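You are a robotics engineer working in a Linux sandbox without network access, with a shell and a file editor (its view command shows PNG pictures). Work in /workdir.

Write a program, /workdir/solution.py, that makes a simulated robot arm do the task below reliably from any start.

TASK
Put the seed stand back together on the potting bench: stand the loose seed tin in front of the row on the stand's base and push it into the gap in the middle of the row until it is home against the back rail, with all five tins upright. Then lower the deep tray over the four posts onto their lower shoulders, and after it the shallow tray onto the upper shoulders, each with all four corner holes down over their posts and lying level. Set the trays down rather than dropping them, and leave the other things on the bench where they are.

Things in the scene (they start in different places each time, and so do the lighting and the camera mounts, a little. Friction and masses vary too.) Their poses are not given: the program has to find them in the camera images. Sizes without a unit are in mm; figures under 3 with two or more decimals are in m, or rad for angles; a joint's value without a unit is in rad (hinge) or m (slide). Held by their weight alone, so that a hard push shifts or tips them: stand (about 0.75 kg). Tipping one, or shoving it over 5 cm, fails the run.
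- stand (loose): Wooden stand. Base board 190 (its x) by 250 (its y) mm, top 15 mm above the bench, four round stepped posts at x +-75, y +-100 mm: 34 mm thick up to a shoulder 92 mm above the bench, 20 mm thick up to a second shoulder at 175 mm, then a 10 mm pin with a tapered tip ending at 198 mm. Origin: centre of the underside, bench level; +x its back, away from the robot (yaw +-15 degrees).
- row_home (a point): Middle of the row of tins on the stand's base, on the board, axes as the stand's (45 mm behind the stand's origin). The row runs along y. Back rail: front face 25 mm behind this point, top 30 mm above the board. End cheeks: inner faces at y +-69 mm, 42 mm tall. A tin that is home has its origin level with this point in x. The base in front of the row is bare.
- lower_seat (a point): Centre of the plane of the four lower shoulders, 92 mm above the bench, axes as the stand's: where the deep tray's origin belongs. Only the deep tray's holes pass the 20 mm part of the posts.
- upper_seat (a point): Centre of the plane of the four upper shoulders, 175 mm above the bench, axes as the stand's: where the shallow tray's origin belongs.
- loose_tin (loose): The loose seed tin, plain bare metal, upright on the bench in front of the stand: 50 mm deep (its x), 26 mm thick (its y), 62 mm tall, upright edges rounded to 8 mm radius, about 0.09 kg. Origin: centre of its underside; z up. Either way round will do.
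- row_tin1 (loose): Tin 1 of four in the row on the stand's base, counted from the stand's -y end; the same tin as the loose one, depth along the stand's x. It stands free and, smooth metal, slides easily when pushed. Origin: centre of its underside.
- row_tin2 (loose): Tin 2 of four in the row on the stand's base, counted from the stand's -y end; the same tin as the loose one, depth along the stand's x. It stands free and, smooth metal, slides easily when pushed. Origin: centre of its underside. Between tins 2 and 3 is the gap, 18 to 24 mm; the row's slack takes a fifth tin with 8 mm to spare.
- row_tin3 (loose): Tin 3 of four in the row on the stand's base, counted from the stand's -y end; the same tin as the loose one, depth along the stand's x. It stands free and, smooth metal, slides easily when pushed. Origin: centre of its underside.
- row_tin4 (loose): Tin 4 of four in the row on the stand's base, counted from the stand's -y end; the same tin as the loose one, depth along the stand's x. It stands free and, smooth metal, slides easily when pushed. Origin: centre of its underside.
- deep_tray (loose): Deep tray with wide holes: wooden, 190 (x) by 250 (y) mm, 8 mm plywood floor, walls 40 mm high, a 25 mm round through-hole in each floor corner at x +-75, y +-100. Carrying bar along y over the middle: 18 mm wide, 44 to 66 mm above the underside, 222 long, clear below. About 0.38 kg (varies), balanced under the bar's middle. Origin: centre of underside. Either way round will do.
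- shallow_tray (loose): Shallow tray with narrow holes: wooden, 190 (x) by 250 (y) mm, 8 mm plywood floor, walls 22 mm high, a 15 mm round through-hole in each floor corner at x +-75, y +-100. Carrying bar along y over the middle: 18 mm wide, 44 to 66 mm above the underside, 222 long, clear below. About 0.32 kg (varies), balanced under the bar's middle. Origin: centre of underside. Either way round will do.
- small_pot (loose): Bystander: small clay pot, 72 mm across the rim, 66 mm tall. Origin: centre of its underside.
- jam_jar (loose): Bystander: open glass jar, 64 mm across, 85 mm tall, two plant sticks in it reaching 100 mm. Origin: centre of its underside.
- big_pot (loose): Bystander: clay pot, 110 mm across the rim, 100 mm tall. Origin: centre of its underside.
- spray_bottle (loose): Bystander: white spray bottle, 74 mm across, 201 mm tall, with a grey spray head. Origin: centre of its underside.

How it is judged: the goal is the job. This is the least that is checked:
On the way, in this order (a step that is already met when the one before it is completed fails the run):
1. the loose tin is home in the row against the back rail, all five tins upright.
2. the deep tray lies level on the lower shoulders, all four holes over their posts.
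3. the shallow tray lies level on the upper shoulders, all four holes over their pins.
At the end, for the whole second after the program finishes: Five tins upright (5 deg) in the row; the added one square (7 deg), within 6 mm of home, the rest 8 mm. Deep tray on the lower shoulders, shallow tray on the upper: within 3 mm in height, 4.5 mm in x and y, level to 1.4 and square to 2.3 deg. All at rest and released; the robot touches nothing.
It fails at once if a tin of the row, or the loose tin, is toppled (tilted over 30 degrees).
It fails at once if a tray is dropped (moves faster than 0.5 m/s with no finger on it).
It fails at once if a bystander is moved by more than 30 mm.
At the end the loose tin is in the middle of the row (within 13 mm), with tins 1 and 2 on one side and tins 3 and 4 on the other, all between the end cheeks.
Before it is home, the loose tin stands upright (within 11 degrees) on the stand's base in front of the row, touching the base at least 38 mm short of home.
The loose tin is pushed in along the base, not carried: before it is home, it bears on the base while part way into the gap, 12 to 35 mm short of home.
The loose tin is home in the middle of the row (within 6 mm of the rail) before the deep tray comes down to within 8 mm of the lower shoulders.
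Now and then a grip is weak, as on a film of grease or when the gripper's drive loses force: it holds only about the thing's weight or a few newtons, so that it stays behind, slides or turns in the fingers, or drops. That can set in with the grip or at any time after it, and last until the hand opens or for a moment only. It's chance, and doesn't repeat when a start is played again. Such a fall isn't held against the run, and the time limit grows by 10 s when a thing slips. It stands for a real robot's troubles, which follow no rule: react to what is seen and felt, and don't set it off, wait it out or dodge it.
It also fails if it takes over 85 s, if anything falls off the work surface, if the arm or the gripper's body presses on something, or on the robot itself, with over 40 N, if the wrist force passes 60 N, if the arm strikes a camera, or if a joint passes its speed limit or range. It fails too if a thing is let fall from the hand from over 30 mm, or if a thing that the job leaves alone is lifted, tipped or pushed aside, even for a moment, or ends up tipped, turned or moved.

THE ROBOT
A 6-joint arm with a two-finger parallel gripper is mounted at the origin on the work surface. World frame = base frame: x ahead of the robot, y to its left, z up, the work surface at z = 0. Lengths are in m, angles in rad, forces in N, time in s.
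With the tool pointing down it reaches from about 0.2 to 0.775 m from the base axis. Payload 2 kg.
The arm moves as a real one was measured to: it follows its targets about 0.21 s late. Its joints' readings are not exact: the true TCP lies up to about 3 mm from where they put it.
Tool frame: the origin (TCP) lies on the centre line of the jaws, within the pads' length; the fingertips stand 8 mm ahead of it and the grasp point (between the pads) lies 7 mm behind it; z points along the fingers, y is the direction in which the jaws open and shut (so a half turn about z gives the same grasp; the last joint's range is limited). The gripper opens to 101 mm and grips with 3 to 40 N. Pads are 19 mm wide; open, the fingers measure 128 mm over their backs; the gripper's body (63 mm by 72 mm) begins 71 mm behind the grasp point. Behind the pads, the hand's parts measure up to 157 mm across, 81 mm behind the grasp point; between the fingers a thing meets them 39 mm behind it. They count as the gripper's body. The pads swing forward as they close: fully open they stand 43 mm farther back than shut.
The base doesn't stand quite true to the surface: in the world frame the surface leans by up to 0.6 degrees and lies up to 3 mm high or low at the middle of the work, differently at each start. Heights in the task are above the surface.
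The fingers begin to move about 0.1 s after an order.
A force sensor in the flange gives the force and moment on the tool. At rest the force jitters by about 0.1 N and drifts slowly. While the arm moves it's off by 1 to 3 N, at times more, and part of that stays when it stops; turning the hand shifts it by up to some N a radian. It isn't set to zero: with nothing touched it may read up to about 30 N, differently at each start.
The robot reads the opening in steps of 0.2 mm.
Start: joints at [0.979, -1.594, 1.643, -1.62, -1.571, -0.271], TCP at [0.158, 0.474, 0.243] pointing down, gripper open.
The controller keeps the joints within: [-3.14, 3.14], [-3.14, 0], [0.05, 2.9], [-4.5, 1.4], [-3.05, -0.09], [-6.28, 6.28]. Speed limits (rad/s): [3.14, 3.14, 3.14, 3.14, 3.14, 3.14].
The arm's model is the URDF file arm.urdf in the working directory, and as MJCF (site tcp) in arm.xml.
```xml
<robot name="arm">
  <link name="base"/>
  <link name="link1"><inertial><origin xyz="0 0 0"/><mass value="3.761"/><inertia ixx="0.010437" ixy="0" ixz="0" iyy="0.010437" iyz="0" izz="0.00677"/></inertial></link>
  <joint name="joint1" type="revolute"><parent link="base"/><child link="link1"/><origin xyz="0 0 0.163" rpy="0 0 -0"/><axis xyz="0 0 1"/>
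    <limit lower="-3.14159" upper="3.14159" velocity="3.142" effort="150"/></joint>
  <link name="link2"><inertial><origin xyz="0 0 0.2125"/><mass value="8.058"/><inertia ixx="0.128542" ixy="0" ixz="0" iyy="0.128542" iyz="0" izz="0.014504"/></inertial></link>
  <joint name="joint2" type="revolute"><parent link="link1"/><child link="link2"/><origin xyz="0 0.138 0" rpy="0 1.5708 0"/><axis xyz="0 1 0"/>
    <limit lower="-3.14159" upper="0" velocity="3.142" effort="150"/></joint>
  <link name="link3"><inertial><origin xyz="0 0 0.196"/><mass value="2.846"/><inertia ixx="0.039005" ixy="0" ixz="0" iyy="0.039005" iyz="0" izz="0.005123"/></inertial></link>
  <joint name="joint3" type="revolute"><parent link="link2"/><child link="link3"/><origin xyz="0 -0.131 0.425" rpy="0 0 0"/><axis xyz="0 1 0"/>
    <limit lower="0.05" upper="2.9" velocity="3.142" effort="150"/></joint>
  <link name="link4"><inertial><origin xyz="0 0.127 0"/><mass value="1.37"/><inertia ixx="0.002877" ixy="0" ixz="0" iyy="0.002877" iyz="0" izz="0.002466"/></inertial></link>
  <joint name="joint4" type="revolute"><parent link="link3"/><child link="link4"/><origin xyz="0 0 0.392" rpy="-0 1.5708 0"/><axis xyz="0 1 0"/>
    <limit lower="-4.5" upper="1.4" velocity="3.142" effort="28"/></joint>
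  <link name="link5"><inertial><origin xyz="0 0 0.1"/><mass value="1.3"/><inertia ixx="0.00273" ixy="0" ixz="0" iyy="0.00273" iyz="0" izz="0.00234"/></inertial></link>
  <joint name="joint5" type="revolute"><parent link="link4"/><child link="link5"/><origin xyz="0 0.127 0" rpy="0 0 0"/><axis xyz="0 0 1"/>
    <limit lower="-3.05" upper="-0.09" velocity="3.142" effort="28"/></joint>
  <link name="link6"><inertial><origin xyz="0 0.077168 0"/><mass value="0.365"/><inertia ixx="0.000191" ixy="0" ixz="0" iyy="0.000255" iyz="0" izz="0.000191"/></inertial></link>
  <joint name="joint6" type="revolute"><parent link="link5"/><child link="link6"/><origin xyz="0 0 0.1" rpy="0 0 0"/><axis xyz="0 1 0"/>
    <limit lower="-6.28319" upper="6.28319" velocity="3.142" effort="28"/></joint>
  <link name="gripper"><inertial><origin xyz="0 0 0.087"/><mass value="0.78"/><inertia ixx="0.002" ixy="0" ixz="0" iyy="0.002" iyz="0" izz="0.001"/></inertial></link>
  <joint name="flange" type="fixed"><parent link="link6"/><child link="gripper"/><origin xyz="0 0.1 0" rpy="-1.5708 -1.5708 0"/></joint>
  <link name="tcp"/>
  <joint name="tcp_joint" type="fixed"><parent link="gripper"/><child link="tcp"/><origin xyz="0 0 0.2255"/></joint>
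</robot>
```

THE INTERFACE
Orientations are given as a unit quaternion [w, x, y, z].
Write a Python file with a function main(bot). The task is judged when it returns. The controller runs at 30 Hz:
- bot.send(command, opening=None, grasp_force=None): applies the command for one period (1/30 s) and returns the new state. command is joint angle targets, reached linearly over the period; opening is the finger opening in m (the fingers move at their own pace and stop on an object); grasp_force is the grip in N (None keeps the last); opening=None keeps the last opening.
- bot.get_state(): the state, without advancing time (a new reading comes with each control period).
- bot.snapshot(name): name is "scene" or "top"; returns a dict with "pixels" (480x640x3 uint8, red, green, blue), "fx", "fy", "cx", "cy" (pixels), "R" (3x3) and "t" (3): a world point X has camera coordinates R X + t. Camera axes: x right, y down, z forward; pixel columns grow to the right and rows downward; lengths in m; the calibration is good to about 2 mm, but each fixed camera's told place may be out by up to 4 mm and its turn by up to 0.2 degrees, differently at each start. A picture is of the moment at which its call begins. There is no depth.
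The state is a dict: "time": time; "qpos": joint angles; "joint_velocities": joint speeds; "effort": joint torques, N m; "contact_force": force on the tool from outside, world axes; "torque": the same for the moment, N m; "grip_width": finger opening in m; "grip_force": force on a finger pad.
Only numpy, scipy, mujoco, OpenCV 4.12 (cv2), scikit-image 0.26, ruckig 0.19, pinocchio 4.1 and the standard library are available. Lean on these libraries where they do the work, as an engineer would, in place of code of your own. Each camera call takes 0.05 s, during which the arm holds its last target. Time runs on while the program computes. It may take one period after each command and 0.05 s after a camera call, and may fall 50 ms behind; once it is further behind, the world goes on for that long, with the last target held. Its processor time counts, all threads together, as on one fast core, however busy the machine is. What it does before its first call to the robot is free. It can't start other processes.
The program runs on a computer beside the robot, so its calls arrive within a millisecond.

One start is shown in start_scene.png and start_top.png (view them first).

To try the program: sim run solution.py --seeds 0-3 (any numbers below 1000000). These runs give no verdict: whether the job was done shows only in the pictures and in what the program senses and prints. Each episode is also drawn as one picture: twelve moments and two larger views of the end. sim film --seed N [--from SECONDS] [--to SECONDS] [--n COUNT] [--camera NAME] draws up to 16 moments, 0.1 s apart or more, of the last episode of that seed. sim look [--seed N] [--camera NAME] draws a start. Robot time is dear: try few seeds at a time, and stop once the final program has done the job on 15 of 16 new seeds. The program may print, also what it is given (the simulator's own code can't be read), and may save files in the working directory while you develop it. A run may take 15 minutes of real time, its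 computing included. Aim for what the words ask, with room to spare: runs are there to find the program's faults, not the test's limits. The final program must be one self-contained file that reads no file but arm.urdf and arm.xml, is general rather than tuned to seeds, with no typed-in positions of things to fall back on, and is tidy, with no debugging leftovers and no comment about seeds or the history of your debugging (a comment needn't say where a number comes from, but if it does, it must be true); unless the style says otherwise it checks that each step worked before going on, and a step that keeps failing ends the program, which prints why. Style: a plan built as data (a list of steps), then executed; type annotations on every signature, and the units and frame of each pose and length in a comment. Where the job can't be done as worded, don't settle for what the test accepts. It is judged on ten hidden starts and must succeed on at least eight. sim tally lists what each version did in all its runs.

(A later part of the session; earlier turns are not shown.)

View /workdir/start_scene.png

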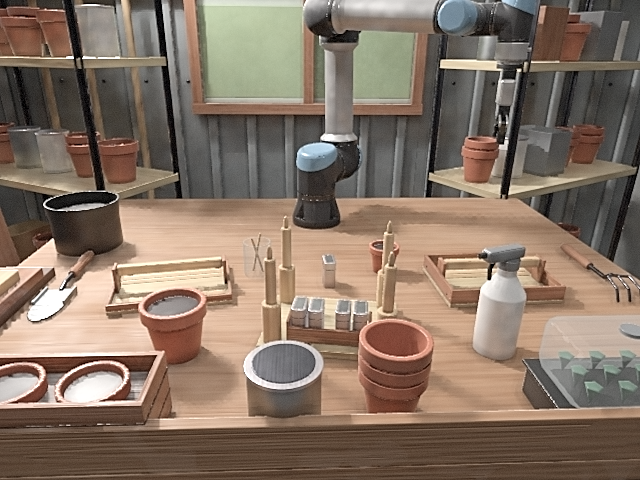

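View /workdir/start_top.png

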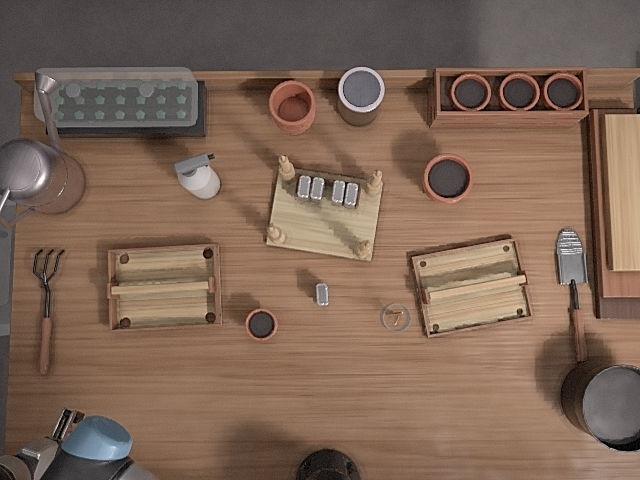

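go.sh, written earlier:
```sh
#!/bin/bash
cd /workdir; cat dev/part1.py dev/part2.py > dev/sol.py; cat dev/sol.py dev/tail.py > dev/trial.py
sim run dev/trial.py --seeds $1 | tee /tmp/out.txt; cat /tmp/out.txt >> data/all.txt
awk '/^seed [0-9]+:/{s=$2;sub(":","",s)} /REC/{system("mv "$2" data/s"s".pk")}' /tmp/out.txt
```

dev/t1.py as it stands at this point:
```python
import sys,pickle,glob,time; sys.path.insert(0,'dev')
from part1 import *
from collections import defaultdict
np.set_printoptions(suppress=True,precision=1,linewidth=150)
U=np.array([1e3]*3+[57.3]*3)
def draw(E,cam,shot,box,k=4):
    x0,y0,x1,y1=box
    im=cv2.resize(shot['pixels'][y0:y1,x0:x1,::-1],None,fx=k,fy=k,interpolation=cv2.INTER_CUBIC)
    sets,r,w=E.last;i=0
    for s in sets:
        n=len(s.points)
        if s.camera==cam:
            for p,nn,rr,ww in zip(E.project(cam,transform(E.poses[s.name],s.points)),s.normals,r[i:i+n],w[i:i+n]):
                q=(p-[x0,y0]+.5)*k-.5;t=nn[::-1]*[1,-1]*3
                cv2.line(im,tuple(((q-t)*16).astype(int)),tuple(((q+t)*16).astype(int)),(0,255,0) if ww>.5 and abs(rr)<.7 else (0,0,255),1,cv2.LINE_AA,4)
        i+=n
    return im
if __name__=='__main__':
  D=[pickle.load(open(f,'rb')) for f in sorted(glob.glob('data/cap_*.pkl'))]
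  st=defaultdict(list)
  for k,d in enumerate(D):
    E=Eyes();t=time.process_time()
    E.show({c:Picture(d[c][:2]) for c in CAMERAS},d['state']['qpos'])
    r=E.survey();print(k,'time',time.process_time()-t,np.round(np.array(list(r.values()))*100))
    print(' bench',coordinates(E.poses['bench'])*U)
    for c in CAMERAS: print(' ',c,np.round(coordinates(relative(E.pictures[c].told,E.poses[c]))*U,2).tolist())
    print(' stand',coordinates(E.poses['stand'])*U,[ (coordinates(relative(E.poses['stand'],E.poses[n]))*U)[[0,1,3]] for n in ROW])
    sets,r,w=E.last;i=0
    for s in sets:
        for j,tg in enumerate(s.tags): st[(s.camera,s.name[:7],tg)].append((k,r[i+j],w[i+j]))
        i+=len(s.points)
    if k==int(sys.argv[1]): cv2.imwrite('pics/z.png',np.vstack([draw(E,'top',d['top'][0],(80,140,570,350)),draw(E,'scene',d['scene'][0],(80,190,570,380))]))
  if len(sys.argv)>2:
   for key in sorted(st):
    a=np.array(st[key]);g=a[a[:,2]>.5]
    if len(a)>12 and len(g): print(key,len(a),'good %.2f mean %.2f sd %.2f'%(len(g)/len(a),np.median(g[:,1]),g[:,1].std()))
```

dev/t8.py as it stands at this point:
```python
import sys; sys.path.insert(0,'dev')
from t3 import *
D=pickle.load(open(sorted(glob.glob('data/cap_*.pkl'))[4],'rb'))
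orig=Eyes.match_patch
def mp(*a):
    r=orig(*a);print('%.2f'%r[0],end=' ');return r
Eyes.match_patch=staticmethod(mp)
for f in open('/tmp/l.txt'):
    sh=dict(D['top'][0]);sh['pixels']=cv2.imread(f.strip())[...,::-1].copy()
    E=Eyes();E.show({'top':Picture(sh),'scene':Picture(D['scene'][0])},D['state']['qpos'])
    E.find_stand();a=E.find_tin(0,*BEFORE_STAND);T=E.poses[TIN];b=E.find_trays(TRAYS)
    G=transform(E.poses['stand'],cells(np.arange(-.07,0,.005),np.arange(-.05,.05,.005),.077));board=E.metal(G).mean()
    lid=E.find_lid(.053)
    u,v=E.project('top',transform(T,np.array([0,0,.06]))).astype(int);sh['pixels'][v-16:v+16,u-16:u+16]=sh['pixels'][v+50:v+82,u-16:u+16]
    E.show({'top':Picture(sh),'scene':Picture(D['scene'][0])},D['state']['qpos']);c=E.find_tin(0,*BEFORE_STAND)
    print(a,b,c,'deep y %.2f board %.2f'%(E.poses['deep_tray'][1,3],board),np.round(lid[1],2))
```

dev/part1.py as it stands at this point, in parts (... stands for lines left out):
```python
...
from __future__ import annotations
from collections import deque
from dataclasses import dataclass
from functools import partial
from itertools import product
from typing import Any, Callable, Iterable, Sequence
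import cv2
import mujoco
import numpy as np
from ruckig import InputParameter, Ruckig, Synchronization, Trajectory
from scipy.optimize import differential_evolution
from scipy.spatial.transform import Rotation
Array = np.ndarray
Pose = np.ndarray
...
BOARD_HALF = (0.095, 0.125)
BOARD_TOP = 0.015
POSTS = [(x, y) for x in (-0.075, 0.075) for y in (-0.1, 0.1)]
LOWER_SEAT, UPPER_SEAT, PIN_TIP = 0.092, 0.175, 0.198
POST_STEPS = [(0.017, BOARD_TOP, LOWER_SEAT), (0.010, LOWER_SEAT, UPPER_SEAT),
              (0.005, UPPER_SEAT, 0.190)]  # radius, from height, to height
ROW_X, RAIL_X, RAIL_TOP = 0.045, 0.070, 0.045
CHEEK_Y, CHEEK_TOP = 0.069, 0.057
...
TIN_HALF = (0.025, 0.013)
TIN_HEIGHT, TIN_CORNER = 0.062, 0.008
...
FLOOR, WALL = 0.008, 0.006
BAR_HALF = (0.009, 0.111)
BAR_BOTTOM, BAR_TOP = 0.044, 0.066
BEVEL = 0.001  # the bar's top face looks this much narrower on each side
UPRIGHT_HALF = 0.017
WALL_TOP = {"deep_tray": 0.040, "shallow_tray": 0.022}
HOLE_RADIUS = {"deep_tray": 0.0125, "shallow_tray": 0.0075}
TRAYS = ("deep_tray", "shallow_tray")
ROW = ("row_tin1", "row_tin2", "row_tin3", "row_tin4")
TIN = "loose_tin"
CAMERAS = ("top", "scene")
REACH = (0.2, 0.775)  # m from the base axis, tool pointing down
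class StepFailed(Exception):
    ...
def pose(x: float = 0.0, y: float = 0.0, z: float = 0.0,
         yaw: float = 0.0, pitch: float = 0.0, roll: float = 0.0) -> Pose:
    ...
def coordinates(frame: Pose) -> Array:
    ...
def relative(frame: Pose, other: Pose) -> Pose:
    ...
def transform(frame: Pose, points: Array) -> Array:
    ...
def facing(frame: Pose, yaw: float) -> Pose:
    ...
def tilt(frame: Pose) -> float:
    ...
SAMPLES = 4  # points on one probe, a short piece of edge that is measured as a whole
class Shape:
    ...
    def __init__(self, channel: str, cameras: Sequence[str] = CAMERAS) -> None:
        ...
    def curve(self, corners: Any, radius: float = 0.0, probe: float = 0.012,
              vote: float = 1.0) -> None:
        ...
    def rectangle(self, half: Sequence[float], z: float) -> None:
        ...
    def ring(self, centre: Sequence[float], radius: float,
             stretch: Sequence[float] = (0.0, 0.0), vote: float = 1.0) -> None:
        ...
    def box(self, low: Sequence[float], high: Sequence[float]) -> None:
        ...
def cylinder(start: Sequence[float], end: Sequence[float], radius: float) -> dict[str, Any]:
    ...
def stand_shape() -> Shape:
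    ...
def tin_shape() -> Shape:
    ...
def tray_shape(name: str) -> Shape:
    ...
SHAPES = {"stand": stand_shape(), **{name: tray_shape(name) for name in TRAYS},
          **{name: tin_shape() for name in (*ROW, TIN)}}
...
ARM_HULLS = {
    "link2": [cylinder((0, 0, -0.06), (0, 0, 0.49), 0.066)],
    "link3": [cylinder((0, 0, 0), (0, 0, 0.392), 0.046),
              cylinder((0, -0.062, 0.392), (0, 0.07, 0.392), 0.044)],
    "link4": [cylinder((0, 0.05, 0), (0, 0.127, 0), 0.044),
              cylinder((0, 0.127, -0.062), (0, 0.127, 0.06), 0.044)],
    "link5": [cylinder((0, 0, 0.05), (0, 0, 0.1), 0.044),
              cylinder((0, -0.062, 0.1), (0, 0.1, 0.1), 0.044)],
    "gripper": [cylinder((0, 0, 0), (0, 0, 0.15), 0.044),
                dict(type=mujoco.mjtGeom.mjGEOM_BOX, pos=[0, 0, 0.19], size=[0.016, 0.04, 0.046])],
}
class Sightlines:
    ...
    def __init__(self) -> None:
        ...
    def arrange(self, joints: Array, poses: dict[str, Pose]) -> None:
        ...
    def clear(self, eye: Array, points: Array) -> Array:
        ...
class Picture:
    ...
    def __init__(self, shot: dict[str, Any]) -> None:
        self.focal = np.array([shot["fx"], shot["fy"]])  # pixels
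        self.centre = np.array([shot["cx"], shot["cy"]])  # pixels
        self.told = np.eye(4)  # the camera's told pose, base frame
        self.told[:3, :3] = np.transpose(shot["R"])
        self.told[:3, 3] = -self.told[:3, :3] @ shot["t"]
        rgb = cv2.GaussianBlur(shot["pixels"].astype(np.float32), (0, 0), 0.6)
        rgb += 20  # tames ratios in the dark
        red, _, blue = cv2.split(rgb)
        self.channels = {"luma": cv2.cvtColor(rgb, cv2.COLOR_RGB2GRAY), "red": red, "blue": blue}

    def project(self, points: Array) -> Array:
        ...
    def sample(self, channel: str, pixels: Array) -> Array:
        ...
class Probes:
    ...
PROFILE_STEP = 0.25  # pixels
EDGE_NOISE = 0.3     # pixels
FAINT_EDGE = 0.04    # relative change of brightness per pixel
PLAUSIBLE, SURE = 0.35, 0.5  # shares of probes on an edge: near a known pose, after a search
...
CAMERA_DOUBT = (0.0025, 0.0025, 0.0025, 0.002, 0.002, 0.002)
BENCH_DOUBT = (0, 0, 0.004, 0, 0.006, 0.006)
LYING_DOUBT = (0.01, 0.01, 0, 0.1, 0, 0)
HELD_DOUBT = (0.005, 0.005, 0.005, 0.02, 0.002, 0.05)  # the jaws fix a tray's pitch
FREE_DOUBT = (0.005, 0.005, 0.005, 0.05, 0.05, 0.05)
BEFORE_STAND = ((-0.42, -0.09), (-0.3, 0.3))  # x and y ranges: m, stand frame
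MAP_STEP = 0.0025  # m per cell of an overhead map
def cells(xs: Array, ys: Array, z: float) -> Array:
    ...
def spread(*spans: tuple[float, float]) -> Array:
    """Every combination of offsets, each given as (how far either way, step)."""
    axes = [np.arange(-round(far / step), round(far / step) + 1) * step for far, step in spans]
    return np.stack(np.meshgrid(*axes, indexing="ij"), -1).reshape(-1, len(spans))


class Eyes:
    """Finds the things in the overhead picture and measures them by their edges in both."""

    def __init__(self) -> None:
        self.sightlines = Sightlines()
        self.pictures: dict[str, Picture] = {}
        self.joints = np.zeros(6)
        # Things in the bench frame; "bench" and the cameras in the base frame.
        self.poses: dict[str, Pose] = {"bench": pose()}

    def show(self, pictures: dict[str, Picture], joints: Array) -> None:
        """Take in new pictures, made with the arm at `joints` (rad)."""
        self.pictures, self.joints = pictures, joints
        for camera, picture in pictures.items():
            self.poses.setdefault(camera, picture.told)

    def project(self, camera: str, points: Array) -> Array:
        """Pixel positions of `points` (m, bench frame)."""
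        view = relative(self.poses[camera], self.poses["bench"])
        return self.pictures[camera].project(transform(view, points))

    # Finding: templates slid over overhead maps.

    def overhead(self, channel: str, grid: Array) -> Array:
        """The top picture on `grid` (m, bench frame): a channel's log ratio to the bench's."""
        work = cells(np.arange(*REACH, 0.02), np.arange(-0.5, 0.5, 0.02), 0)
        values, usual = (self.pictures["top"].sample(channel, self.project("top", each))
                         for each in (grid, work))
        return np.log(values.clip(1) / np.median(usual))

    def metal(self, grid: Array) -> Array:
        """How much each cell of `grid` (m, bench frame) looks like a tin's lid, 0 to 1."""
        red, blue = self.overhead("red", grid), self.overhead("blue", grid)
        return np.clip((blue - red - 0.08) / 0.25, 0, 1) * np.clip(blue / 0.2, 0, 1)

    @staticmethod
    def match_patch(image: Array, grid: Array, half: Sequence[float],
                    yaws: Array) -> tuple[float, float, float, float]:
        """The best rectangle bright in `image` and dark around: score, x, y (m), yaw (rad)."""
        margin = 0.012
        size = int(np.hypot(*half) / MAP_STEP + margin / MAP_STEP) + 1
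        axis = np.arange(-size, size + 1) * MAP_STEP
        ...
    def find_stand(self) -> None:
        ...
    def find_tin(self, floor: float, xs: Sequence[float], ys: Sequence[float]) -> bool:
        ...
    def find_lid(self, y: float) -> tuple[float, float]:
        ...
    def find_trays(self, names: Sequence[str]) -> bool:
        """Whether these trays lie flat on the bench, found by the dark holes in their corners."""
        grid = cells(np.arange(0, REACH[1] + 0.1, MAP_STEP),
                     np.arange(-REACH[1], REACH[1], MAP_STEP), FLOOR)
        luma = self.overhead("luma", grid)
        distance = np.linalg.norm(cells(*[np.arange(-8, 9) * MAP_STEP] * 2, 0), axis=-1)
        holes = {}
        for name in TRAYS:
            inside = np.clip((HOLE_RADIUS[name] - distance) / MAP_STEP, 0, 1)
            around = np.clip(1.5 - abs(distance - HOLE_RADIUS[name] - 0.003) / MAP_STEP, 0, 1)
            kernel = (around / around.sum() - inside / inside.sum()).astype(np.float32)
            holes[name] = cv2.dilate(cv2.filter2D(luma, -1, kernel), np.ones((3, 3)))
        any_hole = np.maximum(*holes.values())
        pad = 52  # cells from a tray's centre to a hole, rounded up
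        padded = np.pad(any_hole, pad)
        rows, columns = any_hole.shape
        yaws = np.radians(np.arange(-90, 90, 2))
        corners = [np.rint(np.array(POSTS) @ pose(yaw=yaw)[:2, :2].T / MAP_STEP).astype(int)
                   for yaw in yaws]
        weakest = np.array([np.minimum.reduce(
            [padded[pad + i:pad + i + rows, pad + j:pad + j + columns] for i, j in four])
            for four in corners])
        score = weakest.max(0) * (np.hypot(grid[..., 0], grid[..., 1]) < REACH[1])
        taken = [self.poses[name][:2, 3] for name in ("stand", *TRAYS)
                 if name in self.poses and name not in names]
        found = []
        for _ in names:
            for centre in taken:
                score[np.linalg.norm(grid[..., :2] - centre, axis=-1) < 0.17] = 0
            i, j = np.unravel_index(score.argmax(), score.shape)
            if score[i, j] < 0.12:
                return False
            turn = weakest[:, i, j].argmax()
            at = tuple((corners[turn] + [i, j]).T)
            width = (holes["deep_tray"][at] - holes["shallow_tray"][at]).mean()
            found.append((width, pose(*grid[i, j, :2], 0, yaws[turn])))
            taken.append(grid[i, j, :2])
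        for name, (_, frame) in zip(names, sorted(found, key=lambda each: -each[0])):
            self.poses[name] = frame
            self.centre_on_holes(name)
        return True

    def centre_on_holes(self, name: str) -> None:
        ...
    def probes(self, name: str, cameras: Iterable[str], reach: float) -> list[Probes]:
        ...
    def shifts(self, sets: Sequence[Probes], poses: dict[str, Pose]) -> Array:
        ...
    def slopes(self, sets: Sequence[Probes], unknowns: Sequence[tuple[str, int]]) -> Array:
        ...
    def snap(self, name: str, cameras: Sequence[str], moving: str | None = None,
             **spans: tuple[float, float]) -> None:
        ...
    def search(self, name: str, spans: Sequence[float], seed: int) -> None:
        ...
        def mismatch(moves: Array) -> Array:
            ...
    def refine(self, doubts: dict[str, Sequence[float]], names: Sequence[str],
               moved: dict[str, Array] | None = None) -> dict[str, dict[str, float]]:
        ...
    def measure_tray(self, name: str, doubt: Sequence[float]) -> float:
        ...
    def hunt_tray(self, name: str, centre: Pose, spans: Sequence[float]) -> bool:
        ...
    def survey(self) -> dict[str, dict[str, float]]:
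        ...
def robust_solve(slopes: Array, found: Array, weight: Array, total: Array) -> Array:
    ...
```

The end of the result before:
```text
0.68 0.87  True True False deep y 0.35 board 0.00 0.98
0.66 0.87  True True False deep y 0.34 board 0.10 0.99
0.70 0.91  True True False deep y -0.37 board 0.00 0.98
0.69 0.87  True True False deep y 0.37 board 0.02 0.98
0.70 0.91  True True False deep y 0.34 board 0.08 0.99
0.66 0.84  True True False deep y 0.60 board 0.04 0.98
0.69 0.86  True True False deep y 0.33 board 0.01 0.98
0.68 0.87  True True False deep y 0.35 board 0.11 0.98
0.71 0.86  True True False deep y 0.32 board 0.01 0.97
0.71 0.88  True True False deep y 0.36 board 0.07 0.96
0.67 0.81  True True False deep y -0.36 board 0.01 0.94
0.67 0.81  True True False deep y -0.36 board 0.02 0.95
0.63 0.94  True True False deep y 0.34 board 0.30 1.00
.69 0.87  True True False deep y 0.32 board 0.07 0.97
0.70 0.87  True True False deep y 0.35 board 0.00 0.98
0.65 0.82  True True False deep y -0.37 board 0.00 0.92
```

```bash
cd /workdir; export OMP_NUM_THREADS=1 OPENBLAS_NUM_THREADS=1; sed 's/^            if score\[i, j\] < 0.12:/            print("S %.2f (%.2f %.2f)"%(score[i,j],*grid[i,j,:2]),end=" ")\n            if score[i, j] < 0.12:/; s/^        for _ in names:/        for _ in range(3):/; s/^        print(.   lid.*//' dev/part1.py > /tmp/p1x.py; cat > dev/t9.py <<'E'
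import sys,pickle,glob; sys.path.insert(0,'/tmp')
from p1x import *
DD=[pickle.load(open(f,'rb')) for f in sorted(glob.glob('data/cap_*.pkl'))];D=DD[4]
L=[d['top'][0] for d in DD]
for f in open('/tmp/l.txt'):
    sh=dict(D['top'][0]);sh['pixels']=cv2.imread(f.strip())[...,::-1].copy();L.append(sh)
for sh in L:
    E=Eyes();E.show({'top':Picture(sh),'scene':Picture(D['scene'][0])},D['state']['qpos'])
    E.find_stand();E.find_trays(TRAYS);print()
E
python dev/t9.py; sed -n 6p /tmp/l.txt
```

```text
S 0.56 (0.49 0.38) S 0.54 (0.43 -0.33) S 0.22 (0.64 0.26) 
S 0.68 (0.45 0.38) S 0.58 (0.43 -0.38) S 0.19 (0.59 -0.21) 
S 0.52 (0.42 -0.35) S 0.49 (0.49 0.36) S 0.16 (0.49 0.15) 
S 0.67 (0.47 0.35) S 0.59 (0.48 -0.35) S 0.19 (0.43 0.55) 
S 0.62 (0.49 -0.38) S 0.53 (0.47 0.38) S 0.34 (0.43 0.57) 
S 0.48 (0.46 0.36) S 0.33 (0.44 -0.38) S 0.21 (0.48 0.16) 
S 0.43 (0.48 0.36) S 0.38 (0.43 -0.37) S 0.17 (0.56 0.16) 
S 0.64 (0.47 -0.36) S 0.49 (0.42 0.36) S 0.16 (0.52 -0.12) 
S 0.62 (0.45 -0.34) S 0.45 (0.49 0.35) S 0.19 (0.41 -0.65) 
S 0.68 (0.47 -0.40) S 0.39 (0.43 0.33) S 0.16 (0.75 0.18) 
S 0.43 (0.42 0.38) S 0.32 (0.43 -0.37) S 0.23 (0.55 0.27) 
S 0.49 (0.49 -0.39) S 0.42 (0.48 0.37) S 0.17 (0.37 0.61) 
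S 0.52 (0.49 0.34) S 0.36 (0.43 -0.38) S 0.21 (0.53 0.15) 
S 0.32 (0.43 -0.36) S 0.23 (0.43 0.59) S 0.20 (0.49 0.35) 
S 0.62 (0.45 -0.38) S 0.46 (0.41 0.32) S 0.20 (0.75 0.15) 
S 0.47 (0.43 -0.37) S 0.41 (0.50 0.35) S 0.18 (0.60 -0.30) 
S 0.62 (0.47 -0.38) S 0.40 (0.52 0.31) S 0.20 (0.50 0.11) 
S 0.64 (0.43 -0.34) S 0.35 (0.47 0.36) S 0.18 (0.35 -0.50) 
S 0.66 (0.48 0.37) S 0.35 (0.49 -0.37) S 0.18 (0.51 0.14) 
S 0.53 (0.43 -0.36) S 0.51 (0.42 0.37) S 0.22 (0.75 -0.17) 
S 0.61 (0.47 -0.39) S 0.55 (0.46 0.33) S 0.24 (0.45 -0.59) 
S 0.58 (0.47 -0.35) S 0.41 (0.52 0.32) S 0.19 (0.48 -0.52) 
S 0.59 (0.43 -0.39) S 0.37 (0.42 0.35) S 0.21 (0.37 -0.62) 
S 0.35 (0.47 0.35) S 0.32 (0.46 -0.37) S 0.19 (0.42 0.54) 
/workdir/pics/look_10.png
```

```bash
cd /workdir; export OMP_NUM_THREADS=1 OPENBLAS_NUM_THREADS=1; python - <<'E'
s=open('dev/part1.py').read()
def rep(a,b):
    global s
    assert s.count(a)>=1,a
    s=s.replace(a,b)
rep('''        red, _, blue = cv2.split(rgb)
        self.channels = {"luma": cv2.cvtColor(rgb, cv2.COLOR_RGB2GRAY), "red": red, "blue": blue}
''','''        self.channels = dict(zip(("red", "green", "blue"), cv2.split(rgb)),
                             luma=cv2.cvtColor(rgb, cv2.COLOR_RGB2GRAY))
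''')
rep('''    @staticmethod
    def match_patch''','''    def pale_wood(self, grid: Array) -> Array:
        """How much each cell of `grid` (m, bench frame) is yellower than the bench, 0 to 1."""
        red, green, blue = (self.overhead(each, grid) for each in ("red", "green", "blue"))
        return np.clip((green - 0.65 * red - 0.35 * blue) / 0.025, 0, 1) * (blue - red < 0.25)

    @staticmethod
    def match_patch''')
rep('''        score = weakest.max(0) * (np.hypot''','''        floor = cv2.blur(self.pale_wood(grid), (round(0.14 / MAP_STEP),) * 2)
        score = weakest.max(0) * floor * (np.hypot''')
rep("found by the dark holes in their corners.","as four dark holes round a pale floor.")
rep("score[i, j] < 0.12","score[i, j] < 0.1")
open('dev/part1.py','w').write(s)
E
sed 's/^            if score\[i, j\] < 0.1:/            print("S %.2f (%.2f %.2f)"%(score[i,j],*grid[i,j,:2]),end=" ")\n            if score[i, j] < 0.1:/; s/^        for _ in names:/        for _ in range(3):/; s/^        print(.   lid.*//' dev/part1.py > /tmp/p1x.py; python dev/t9.py
```

```text
S 0.56 (0.49 0.38) S 0.54 (0.43 -0.33) S 0.03 (0.62 0.22) 
S 0.68 (0.45 0.38) S 0.58 (0.43 -0.38) S 0.03 (0.61 -0.19) 
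S 0.52 (0.42 -0.35) S 0.49 (0.49 0.36) S 0.03 (0.61 -0.20) 
S 0.55 (0.47 0.35) S 0.47 (0.48 -0.35) S 0.02 (0.62 -0.19) 
S 0.62 (0.49 -0.38) S 0.53 (0.47 0.38) S 0.03 (0.74 0.19) 
S 0.46 (0.46 0.36) S 0.32 (0.44 -0.37) S 0.03 (0.62 0.17) 
S 0.42 (0.48 0.36) S 0.38 (0.43 -0.37) S 0.02 (0.45 -0.17) 
S 0.64 (0.47 -0.36) S 0.49 (0.42 0.36) S 0.03 (0.61 0.20) 
S 0.61 (0.45 -0.34) S 0.44 (0.49 0.35) S 0.03 (0.74 0.13) 
S 0.51 (0.47 -0.40) S 0.25 (0.43 0.33) S 0.02 (0.61 0.15) 
S 0.38 (0.42 0.39) S 0.27 (0.43 -0.37) S 0.03 (0.55 0.27) 
S 0.32 (0.49 -0.38) S 0.22 (0.48 0.37) S 0.01 (0.15 0.61) 
S 0.52 (0.50 0.34) S 0.36 (0.43 -0.38) S 0.02 (0.61 0.15) 
S 0.32 (0.43 -0.36) S 0.20 (0.49 0.35) S 0.04 (0.46 0.59) 
S 0.62 (0.45 -0.38) S 0.46 (0.41 0.32) S 0.03 (0.69 0.13) 
S 0.47 (0.44 -0.36) S 0.40 (0.50 0.35) S 0.03 (0.74 0.10) 
S 0.52 (0.47 -0.38) S 0.29 (0.52 0.31) S 0.02 (0.71 0.18) 
S 0.63 (0.43 -0.34) S 0.34 (0.48 0.36) S 0.04 (0.35 -0.50) 
S 0.66 (0.48 0.37) S 0.35 (0.49 -0.37) S 0.02 (0.65 -0.17) 
S 0.51 (0.43 -0.36) S 0.49 (0.42 0.37) S 0.03 (0.63 -0.16) 
S 0.61 (0.47 -0.39) S 0.55 (0.46 0.33) S 0.03 (0.61 -0.22) 
S 0.58 (0.47 -0.35) S 0.41 (0.52 0.32) S 0.02 (0.62 -0.17) 
S 0.58 (0.43 -0.38) S 0.35 (0.43 0.35) S 0.02 (0.43 -0.56) 
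S 0.28 (0.47 0.35) S 0.24 (0.46 -0.37) S 0.02 (0.64 -0.22)
```

```bash
cd /workdir; sed -i 's/score\[i, j\] < 0.1:/score[i, j] < 0.07:/' dev/part1.py; dev/go.sh 13-18 | grep -v -E "row_tin|: done|REC|printed|drawn"
```

```text
seed 13: ran (48.0 s, 0.67 s of it while the program computed)
  peaks (forces smoothed over 0.04 s; joint_speed as a share of its limit): {'wrist_N': 24.66, 'joint_speed': 0.5}
       lid 0.8671275973320007
      0.0 bench [0.0, -0.0, -0.3, 0.0, 0.1, 0.1] stand [654.8, 32.6, 0.0, -6.9, 0.0, 0.0] tin [428.8, 39.5, 0.0, 0.9, 0.0, 0.0]
      4.1 gripped 25.45 27.46
      7.7 tin set [-17.0, 0.6, 15.4, -0.0, 0.0, -0.0] [0.29, -0.49, 1.25]
      8.9 stand moved [-0.1, 0.0, 0.0, 0.1, 0.0, 0.0] [0.82, 0.71]
       lid 0.8199709057807922
      8.9 tin stands [-17.1, 2.5, 15.0, -0.4, 0.0, 0.0] gap 0.49 error 1.96
      8.9 s  stand the loose tin in front of the gap, try 1: the tin stands +2.0 mm off the gap's line, turned -0 degrees
     11.6 gripped 25.45 28.0
     13.0 tin set [-17.0, 0.5, 16.0, 0.0, 0.0, -0.0] [-0.38, 0.01, 2.24]
     14.3 stand moved [0.0, 0.0, 0.0, -0.0, 0.0, 0.0] [0.8, 0.72]
       lid 0.8160045146942139
     14.3 tin stands [-17.2, 0.6, 15.0, -1.5, 0.0, 0.0] gap 0.48 error 0.18
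     18.9 pushed Pace(speed=0.012, acceleration=0.3) [0.8, -0.0, -0.1, -0.0, 0.0, -0.0] [-3.57, 0.32, 1.49]
     20.5 stand moved [0.7, 0.1, 0.0, 0.0, 0.0, 0.0] [0.82, 0.71]
     20.5 loose_tin 44.25 0.98
     20.5 home [44.7, 1.5, 15.0, -0.8, 0.0, 0.0]
     25.0 gripped 17.27 28.15
     27.9 deep_tray [-1.9, 0.2, 214.7, 0.3, 0.4, 0.1] 0.67
     33.4 lowered (0.0, 0.0) 93.05 [-0.93, 0.43, 7.36]
     35.3 stand moved [-0.2, -0.2, 0.0, -0.2, 0.0, 0.0] [0.78, 0.69]
     35.3 deep_tray [0.4, 0.3, 91.8, 0.1, -0.7, 0.1] 0.6
     38.8 gripped 17.27 27.97
     42.0 shallow_tray [-2.1, 0.0, 214.4, 0.3, 0.3, -0.1] 0.7
     44.7 lowered (0.0, 0.0) 175.85 [-0.81, 0.19, 3.89]
     46.5 stand moved [-0.0, -0.1, 0.0, 0.1, 0.0, 0.0] [1.0, 0.52]
     46.5 shallow_tray [0.3, -0.3, 175.3, -0.1, -0.1, -0.0] 0.65
    The seed stand is back together.
seed 14: ran (49.2 s, 0.83 s of it while the program computed)
  peaks (forces smoothed over 0.04 s; joint_speed as a share of its limit): {'wrist_N': 22.04, 'joint_speed': 0.48}
       lid 0.9133020043373108
      0.0 bench [-0.0, 0.0, -4.7, -0.0, -0.4, -0.2] stand [650.3, -9.3, 0.0, 10.3, 0.0, 0.0] tin [428.5, 57.5, 0.0, -5.5, 0.0, 0.0]
      4.2 gripped 25.45 27.07
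      7.7 tin set [-17.0, 0.5, 16.1, -0.0, -0.0, -0.0] [0.13, -0.03, 0.56]
      9.0 stand moved [-0.0, 0.1, 0.0, 0.2, 0.0, 0.0] [0.78, 0.7]
       lid 0.8412596583366394
      9.0 tin stands [-14.8, 5.9, 15.0, -0.8, 0.0, 0.0] gap 0.29 error 5.49
      9.0 s  stand the loose tin in front of the gap, try 1: the tin stands +5.7 mm off the gap's line, turned -1 degrees
     11.7 gripped 25.45 27.22
     13.2 tin set [-17.0, 0.3, 16.0, 0.0, 0.0, 0.0] [-0.22, 0.45, 1.24]
     14.4 stand moved [0.0, 0.0, 0.0, 0.0, 0.0, 0.0] [0.79, 0.68]
       lid 0.8138221502304077
     14.4 tin stands [-17.0, 0.3, 15.0, -0.5, 0.0, 0.0] gap 0.27 error -0.02
     19.1 pushed Pace(speed=0.012, acceleration=0.3) [2.5, 0.0, -0.4, -0.0, 0.0, 0.0] [-3.39, -0.5, 1.0]
     20.8 stand moved [0.8, -0.0, 0.0, -0.0, 0.0, 0.0] [0.78, 0.68]
     20.8 loose_tin 44.75 0.99
     20.8 home [45.0, 1.3, 15.0, 1.1, 0.0, 0.0]
     25.2 gripped 17.27 27.56
     28.1 deep_tray [-3.9, 0.2, 213.2, 0.1, 0.3, 0.2] 0.59
     28.8 deep_tray [0.2, 0.1, 210.2, 0.1, 0.1, -0.0] 0.6
     34.2 lowered (0.0, 0.0) 93.05 [-1.17, 0.66, 5.63]
     36.1 stand moved [-0.4, 0.0, 0.0, 0.0, 0.0, 0.0] [0.74, 0.5]
     36.1 deep_tray [0.3, 0.4, 92.2, -0.2, -0.2, 0.2] 0.55
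     39.5 gripped 17.27 27.88
     42.5 shallow_tray [-3.8, 1.4, 214.4, 0.1, 0.4, 0.1] 0.69
     43.2 shallow_tray [0.2, -0.1, 210.2, 0.1, 0.1, -0.1] 0.74
     45.9 lowered (0.0, 0.0) 175.85 [-0.34, 0.8, 6.01]
     47.7 stand moved [-0.0, -0.5, 0.0, -0.1, 0.0, 0.0] [1.0, 0.27]
     47.7 shallow_tray [-0.4, 0.7, 175.0, -0.0, 0.1, 0.2] 0.6
    The seed stand is back together.
seed 15: ran (47.56 s, 0.72 s of it while the program computed)
  peaks (forces smoothed over 0.04 s; joint_speed as a share of its limit): {'wrist_N': 20.26, 'joint_speed': 0.62}
       lid 0.8610621690750122
      0.0 bench [0.0, 0.0, -4.0, 0.0, -0.1, 0.5] stand [646.4, 29.3, 0.0, -13.2, 0.0, 0.0] tin [428.4, 58.5, 0.0, 26.1, 0.0, 0.0]
      3.9 gripped 25.45 26.8
      7.4 tin set [-17.0, 1.5, 16.8, 0.0, 0.0, 0.0] [0.14, -0.88, 1.11]
      8.6 stand moved [0.1, -0.0, 0.0, -0.0, 0.0, 0.0] [0.78, 0.74]
       lid 0.683294415473938
      8.6 tin stands [-18.5, 3.3, 15.0, 0.9, 0.0, 0.0] gap 1.53 error 1.8
      8.6 s  stand the loose tin in front of the gap, try 1: the tin stands +1.8 mm off the gap's line, turned +1 degrees
     11.3 gripped 25.45 27.57
     12.8 tin set [-17.0, 1.5, 16.0, 0.0, 0.0, 0.0] [0.38, -0.09, 1.02]
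     14.0 stand moved [0.1, 0.0, 0.0, 0.0, 0.0, 0.0] [0.78, 0.76]
       lid 0.7117424607276917
     14.0 tin stands [-17.3, 1.7, 15.0, -2.2, 0.0, 0.0] gap 1.52 error 0.17
     18.7 pushed Pace(speed=0.012, acceleration=0.3) [1.8, 0.0, -0.3, 0.0, -0.0, 0.0] [-3.0, 0.39, 0.68]
     20.3 stand moved [0.7, 0.0, 0.0, 0.1, 0.0, 0.0] [0.81, 0.68]
     20.3 loose_tin 44.75 0.87
     20.3 home [44.8, 1.5, 15.0, -1.0, 0.0, 0.0]
     24.8 gripped 17.27 28.32
     27.7 deep_tray [-2.3, -0.9, 213.3, 0.2, 0.4, 0.1] 0.7
     33.1 lowered (0.0, 0.0) 93.45 [-0.37, 0.28, 5.4]
     35.1 stand moved [-0.5, -0.1, 0.0, 0.1, 0.0, 0.0] [0.93, 0.56]
     35.1 deep_tray [-0.1, 0.3, 92.1, -0.2, -0.4, -0.1] 0.62
     38.5 gripped 17.27 27.97
     41.6 shallow_tray [-2.4, -1.0, 214.4, 0.2, 0.6, -0.1] 0.67
     44.3 lowered (0.0, 0.0) 175.85 [-0.24, -0.16, 5.48]
     46.1 stand moved [0.1, -0.0, 0.0, -0.1, 0.0, 0.0] [1.0, 0.63]
     46.1 shallow_tray [-0.5, -0.4, 175.0, 0.2, -0.2, -0.1] 0.64
    The seed stand is back together.
seed 16: ran (47.65 s, 0.68 s of it while the program computed)
  peaks (forces smoothed over 0.04 s; joint_speed as a share of its limit): {'wrist_N': 24.93, 'joint_speed': 0.53}
       lid 0.8694360256195068
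      0.0 bench [-0.0, -0.0, -0.0, 0.0, 0.0, -0.3] stand [642.0, -6.1, 0.0, -4.4, 0.0, 0.0] tin [438.8, -27.9, 0.0, -6.0, 0.0, 0.0]
      4.2 gripped 25.45 27.38
      7.6 tin set [-17.0, 0.4, 16.1, 0.0, 0.0, 0.0] [0.37, 0.01, 1.23]
      8.8 stand moved [-0.4, 0.0, 0.0, -0.0, 0.0, 0.0] [0.81, 0.66]
       lid 0.8105183839797974
      8.8 tin stands [-16.6, 1.9, 15.0, 0.7, 0.0, 0.0] gap 0.36 error 1.54
      8.8 s  stand the loose tin in front of the gap, try 1: the tin stands +1.5 mm off the gap's line, turned +1 degrees
     11.5 gripped 25.45 27.79
     13.0 tin set [-17.0, 0.4, 16.0, -0.0, 0.0, 0.0] [-0.08, -0.02, 1.49]
     14.2 stand moved [0.0, -0.0, 0.0, 0.0, 0.0, 0.0] [0.8, 0.66]
       lid 0.787614643573761
     14.2 tin stands [-17.0, 0.4, 15.0, -0.5, 0.0, 0.0] gap 0.37 error 0.02
     18.8 pushed Pace(speed=0.012, acceleration=0.3) [1.6, -0.0, -0.3, 0.0, 0.0, -0.0] [-4.06, 0.26, 1.78]
     20.5 stand moved [0.6, -0.0, 0.0, 0.0, 0.0, 0.0] [0.8, 0.66]
     20.5 loose_tin 44.75 0.95
     20.5 home [45.1, 1.5, 15.0, 0.6, 0.0, 0.0]
     24.8 gripped 17.27 27.61
     27.8 deep_tray [-2.2, 0.3, 213.9, 0.2, 0.5, 0.1] 0.67
     33.2 lowered (0.0, 0.0) 93.05 [-0.29, 0.43, 6.06]
     35.2 stand moved [-0.5, 0.1, 0.0, -0.0, 0.0, 0.0] [0.8, 0.49]
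     35.2 deep_tray [0.5, 0.1, 92.1, -0.1, -0.5, -0.0] 0.64
     38.6 gripped 17.27 27.86
     41.6 shallow_tray [-1.9, -0.4, 213.6, 0.3, 0.5, -0.1] 0.65
     44.4 lowered (0.0, 0.0) 175.45 [-0.3, 0.12, 5.75]
     46.2 stand moved [0.1, -0.0, 0.0, 0.0, 0.0, 0.0] [1.0, 0.4]
     46.2 shallow_tray [-0.3, -0.1, 175.1, -0.1, -0.2, -0.0] 0.63
    The seed stand is back together.
seed 17: ran (54.86 s, 0.62 s of it while the program computed)
  peaks (forces smoothed over 0.04 s; joint_speed as a share of its limit): {'wrist_N': 22.01, 'joint_speed': 0.58}
       lid 0.8494950532913208
      0.0 bench [-0.0, -0.0, -2.3, 0.0, -0.2, 0.5] stand [651.4, -28.5, 0.0, -3.8, 0.0, 0.0] tin [425.6, -3.3, 0.0, -1.8, 0.0, 0.0]
      4.0 gripped 25.45 27.28
      7.6 tin set [-17.0, 0.8, 16.1, -0.0, -0.0, -0.0] [0.58, -0.2, 0.97]
      8.8 stand moved [0.3, -0.0, 0.0, -0.1, 0.0, 0.0] [0.8, 0.72]
       lid 0.7413305640220642
      8.8 tin stands [-17.8, 4.7, 15.0, 2.1, 0.0, 0.0] gap 0.93 error 3.87
      8.8 s  stand the loose tin in front of the gap, try 1: the tin stands +3.7 mm off the gap's line, turned +2 degrees
     11.5 gripped 25.45 27.29
     13.0 tin set [-17.0, 0.9, 16.0, 0.0, 0.0, -0.0] [-0.04, -0.11, 1.42]
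     14.3 stand moved [-0.0, 0.0, 0.0, -0.0, 0.0, 0.0] [0.8, 0.72]
       lid 0.740862250328064
     14.3 tin stands [-16.9, 1.0, 15.0, 0.8, 0.0, 0.0] gap 0.89 error 0.12
     19.0 pushed Pace(speed=0.012, acceleration=0.3) [2.7, 0.0, -0.5, -0.0, 0.0, 0.0] [-3.52, 0.71, 1.67]
     20.6 stand moved [0.7, -0.0, 0.0, 0.1, 0.0, 0.0] [0.78, 0.73]
     20.6 loose_tin 44.25 0.92
     20.6 home [44.9, 2.5, 15.0, -0.4, 0.0, 0.0]
     24.9 gripped 17.27 28.33
       weak at 24.975 15.51779329776764
     26.3 s  seat the deep tray, try 1: the grip went weak, so the tray was put down again
     28.3 stand moved [-0.2, -0.1, 0.0, 0.1, 0.0, 0.0] [0.77, 0.7]
     28.3 found [487.7, 378.3, 0.0, -11.5, 0.0, 0.0]
     31.6 gripped 17.27 28.32
     34.7 deep_tray [-2.9, 1.9, 214.2, 0.1, 0.3, 0.2] 0.66
     40.1 lowered (0.0, 0.0) 93.45 [-0.93, 0.4, 4.39]
     42.1 stand moved [-0.3, 0.1, 0.0, 0.1, 0.0, 0.0] [0.81, 0.58]
     42.1 deep_tray [-0.4, -0.0, 92.5, -0.2, -0.2, 0.1] 0.46
     45.4 gripped 17.27 28.01
     48.2 shallow_tray [-3.4, -0.9, 214.0, -0.1, 0.3, 0.1] 0.64
     48.9 shallow_tray [0.2, -0.2, 210.4, 0.2, 0.1, -0.1] 0.68
     51.6 lowered (0.0, 0.0) 176.25 [-0.54, 0.58, 3.3]
     53.4 stand moved [0.0, 0.2, 0.0, -0.2, 0.0, 0.0] [1.0, 0.48]
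     53.4 shallow_tray [-0.3, -0.3, 175.5, 0.2, 0.2, 0.0] 0.55
    The seed stand is back together.
seed 18: ran (51.78 s, 0.91 s of it while the program computed)
  peaks (forces smoothed over 0.04 s; joint_speed as a share of its limit): {'wrist_N': 25.54, 'joint_speed': 0.44}
       lid 0.8827165961265564
      0.0 bench [-0.0, -0.0, -5.0, 0.0, -0.5, 0.2] stand [636.7, 21.3, 0.0, -12.0, 0.0, 0.0] tin [427.3, 19.9, 0.0, -28.3, 0.0, 0.0]
      4.4 gripped 25.45 27.32
      7.8 tin set [-17.0, 0.0, 16.1, 0.0, 0.0, 0.0] [0.07, -0.2, 0.97]
      9.1 stand moved [0.1, -0.1, 0.0, 0.0, 0.0, 0.0] [0.82, 0.73]
       lid 0.8236246109008789
      9.1 s  stand the loose tin in front of the gap, try 1: the tin does not stand on the board
     11.1 stand moved [-0.1, 0.0, 0.0, -0.0, 0.0, 0.0] [0.8, 0.69]
       lid 0.8097146153450012
     14.6 gripped 25.45 27.96
     16.1 tin set [-17.0, 0.0, 16.0, 0.0, 0.0, 0.0] [0.33, 0.26, 1.49]
     17.3 stand moved [0.1, -0.0, 0.0, 0.0, 0.0, 0.0] [0.82, 0.73]
       lid 0.8248774409294128
     17.3 s  stand the loose tin in front of the gap, try 2: the tin does not stand on the board
     19.4 stand moved [-0.1, 0.0, 0.0, -0.0, 0.0, 0.0] [0.8, 0.71]
       lid 0.8191352486610413
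     22.9 gripped 25.45 27.92
     24.4 tin set [-17.0, 0.0, 16.0, 0.0, 0.0, 0.0] [0.45, -0.38, 1.44]
     25.6 stand moved [0.1, -0.0, 0.0, 0.0, 0.0, 0.0] [0.82, 0.72]
       lid 0.8262174129486084
     25.6 s  stand the loose tin in front of the gap, try 3: the tin does not stand on the board
     27.6 stand moved [-0.1, 0.0, 0.0, -0.0, 0.0, 0.0] [0.8, 0.7]
       lid 0.8166121244430542
     31.2 gripped 25.45 27.9
     32.6 tin set [-17.0, 0.0, 16.0, -0.0, 0.0, -0.0] [-0.46, 0.34, 1.19]
     33.9 stand moved [0.1, -0.0, 0.0, 0.0, 0.0, 0.0] [0.82, 0.73]
       lid 0.8250399231910706
     33.9 s  stand the loose tin in front of the gap, try 4: the tin does not stand on the board
     35.9 stand moved [-0.1, 0.0, 0.0, -0.0, 0.0, 0.0] [0.8, 0.7]
       lid 0.8190711140632629
     39.4 gripped 25.45 27.91
     40.9 tin set [-17.0, 0.0, 16.0, 0.0, -0.0, -0.0] [-0.07, 0.58, 0.78]
     42.1 stand moved [0.1, -0.0, 0.0, 0.0, 0.0, 0.0] [0.82, 0.72]
       lid 0.8273482918739319
     42.1 s  stand the loose tin in front of the gap, try 5: the tin does not stand on the board
     44.1 stand moved [-0.1, 0.0, 0.0, -0.0, 0.0, 0.0] [0.81, 0.7]
       lid 0.8186095356941223
     47.6 gripped 25.45 27.93
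     49.0 tin set [-17.0, 0.0, 16.0, 0.0, 0.0, -0.0] [-0.02, 0.05, 1.35]
     50.3 stand moved [0.1, -0.1, 0.0, 0.0, 0.0, 0.0] [0.84, 0.73]
       lid 0.8260101675987244
     50.3 s  stand the loose tin in front of the gap, try 6: the tin does not stand on the board
    Giving up: could not stand the loose tin in front of the gap.
6 run
```

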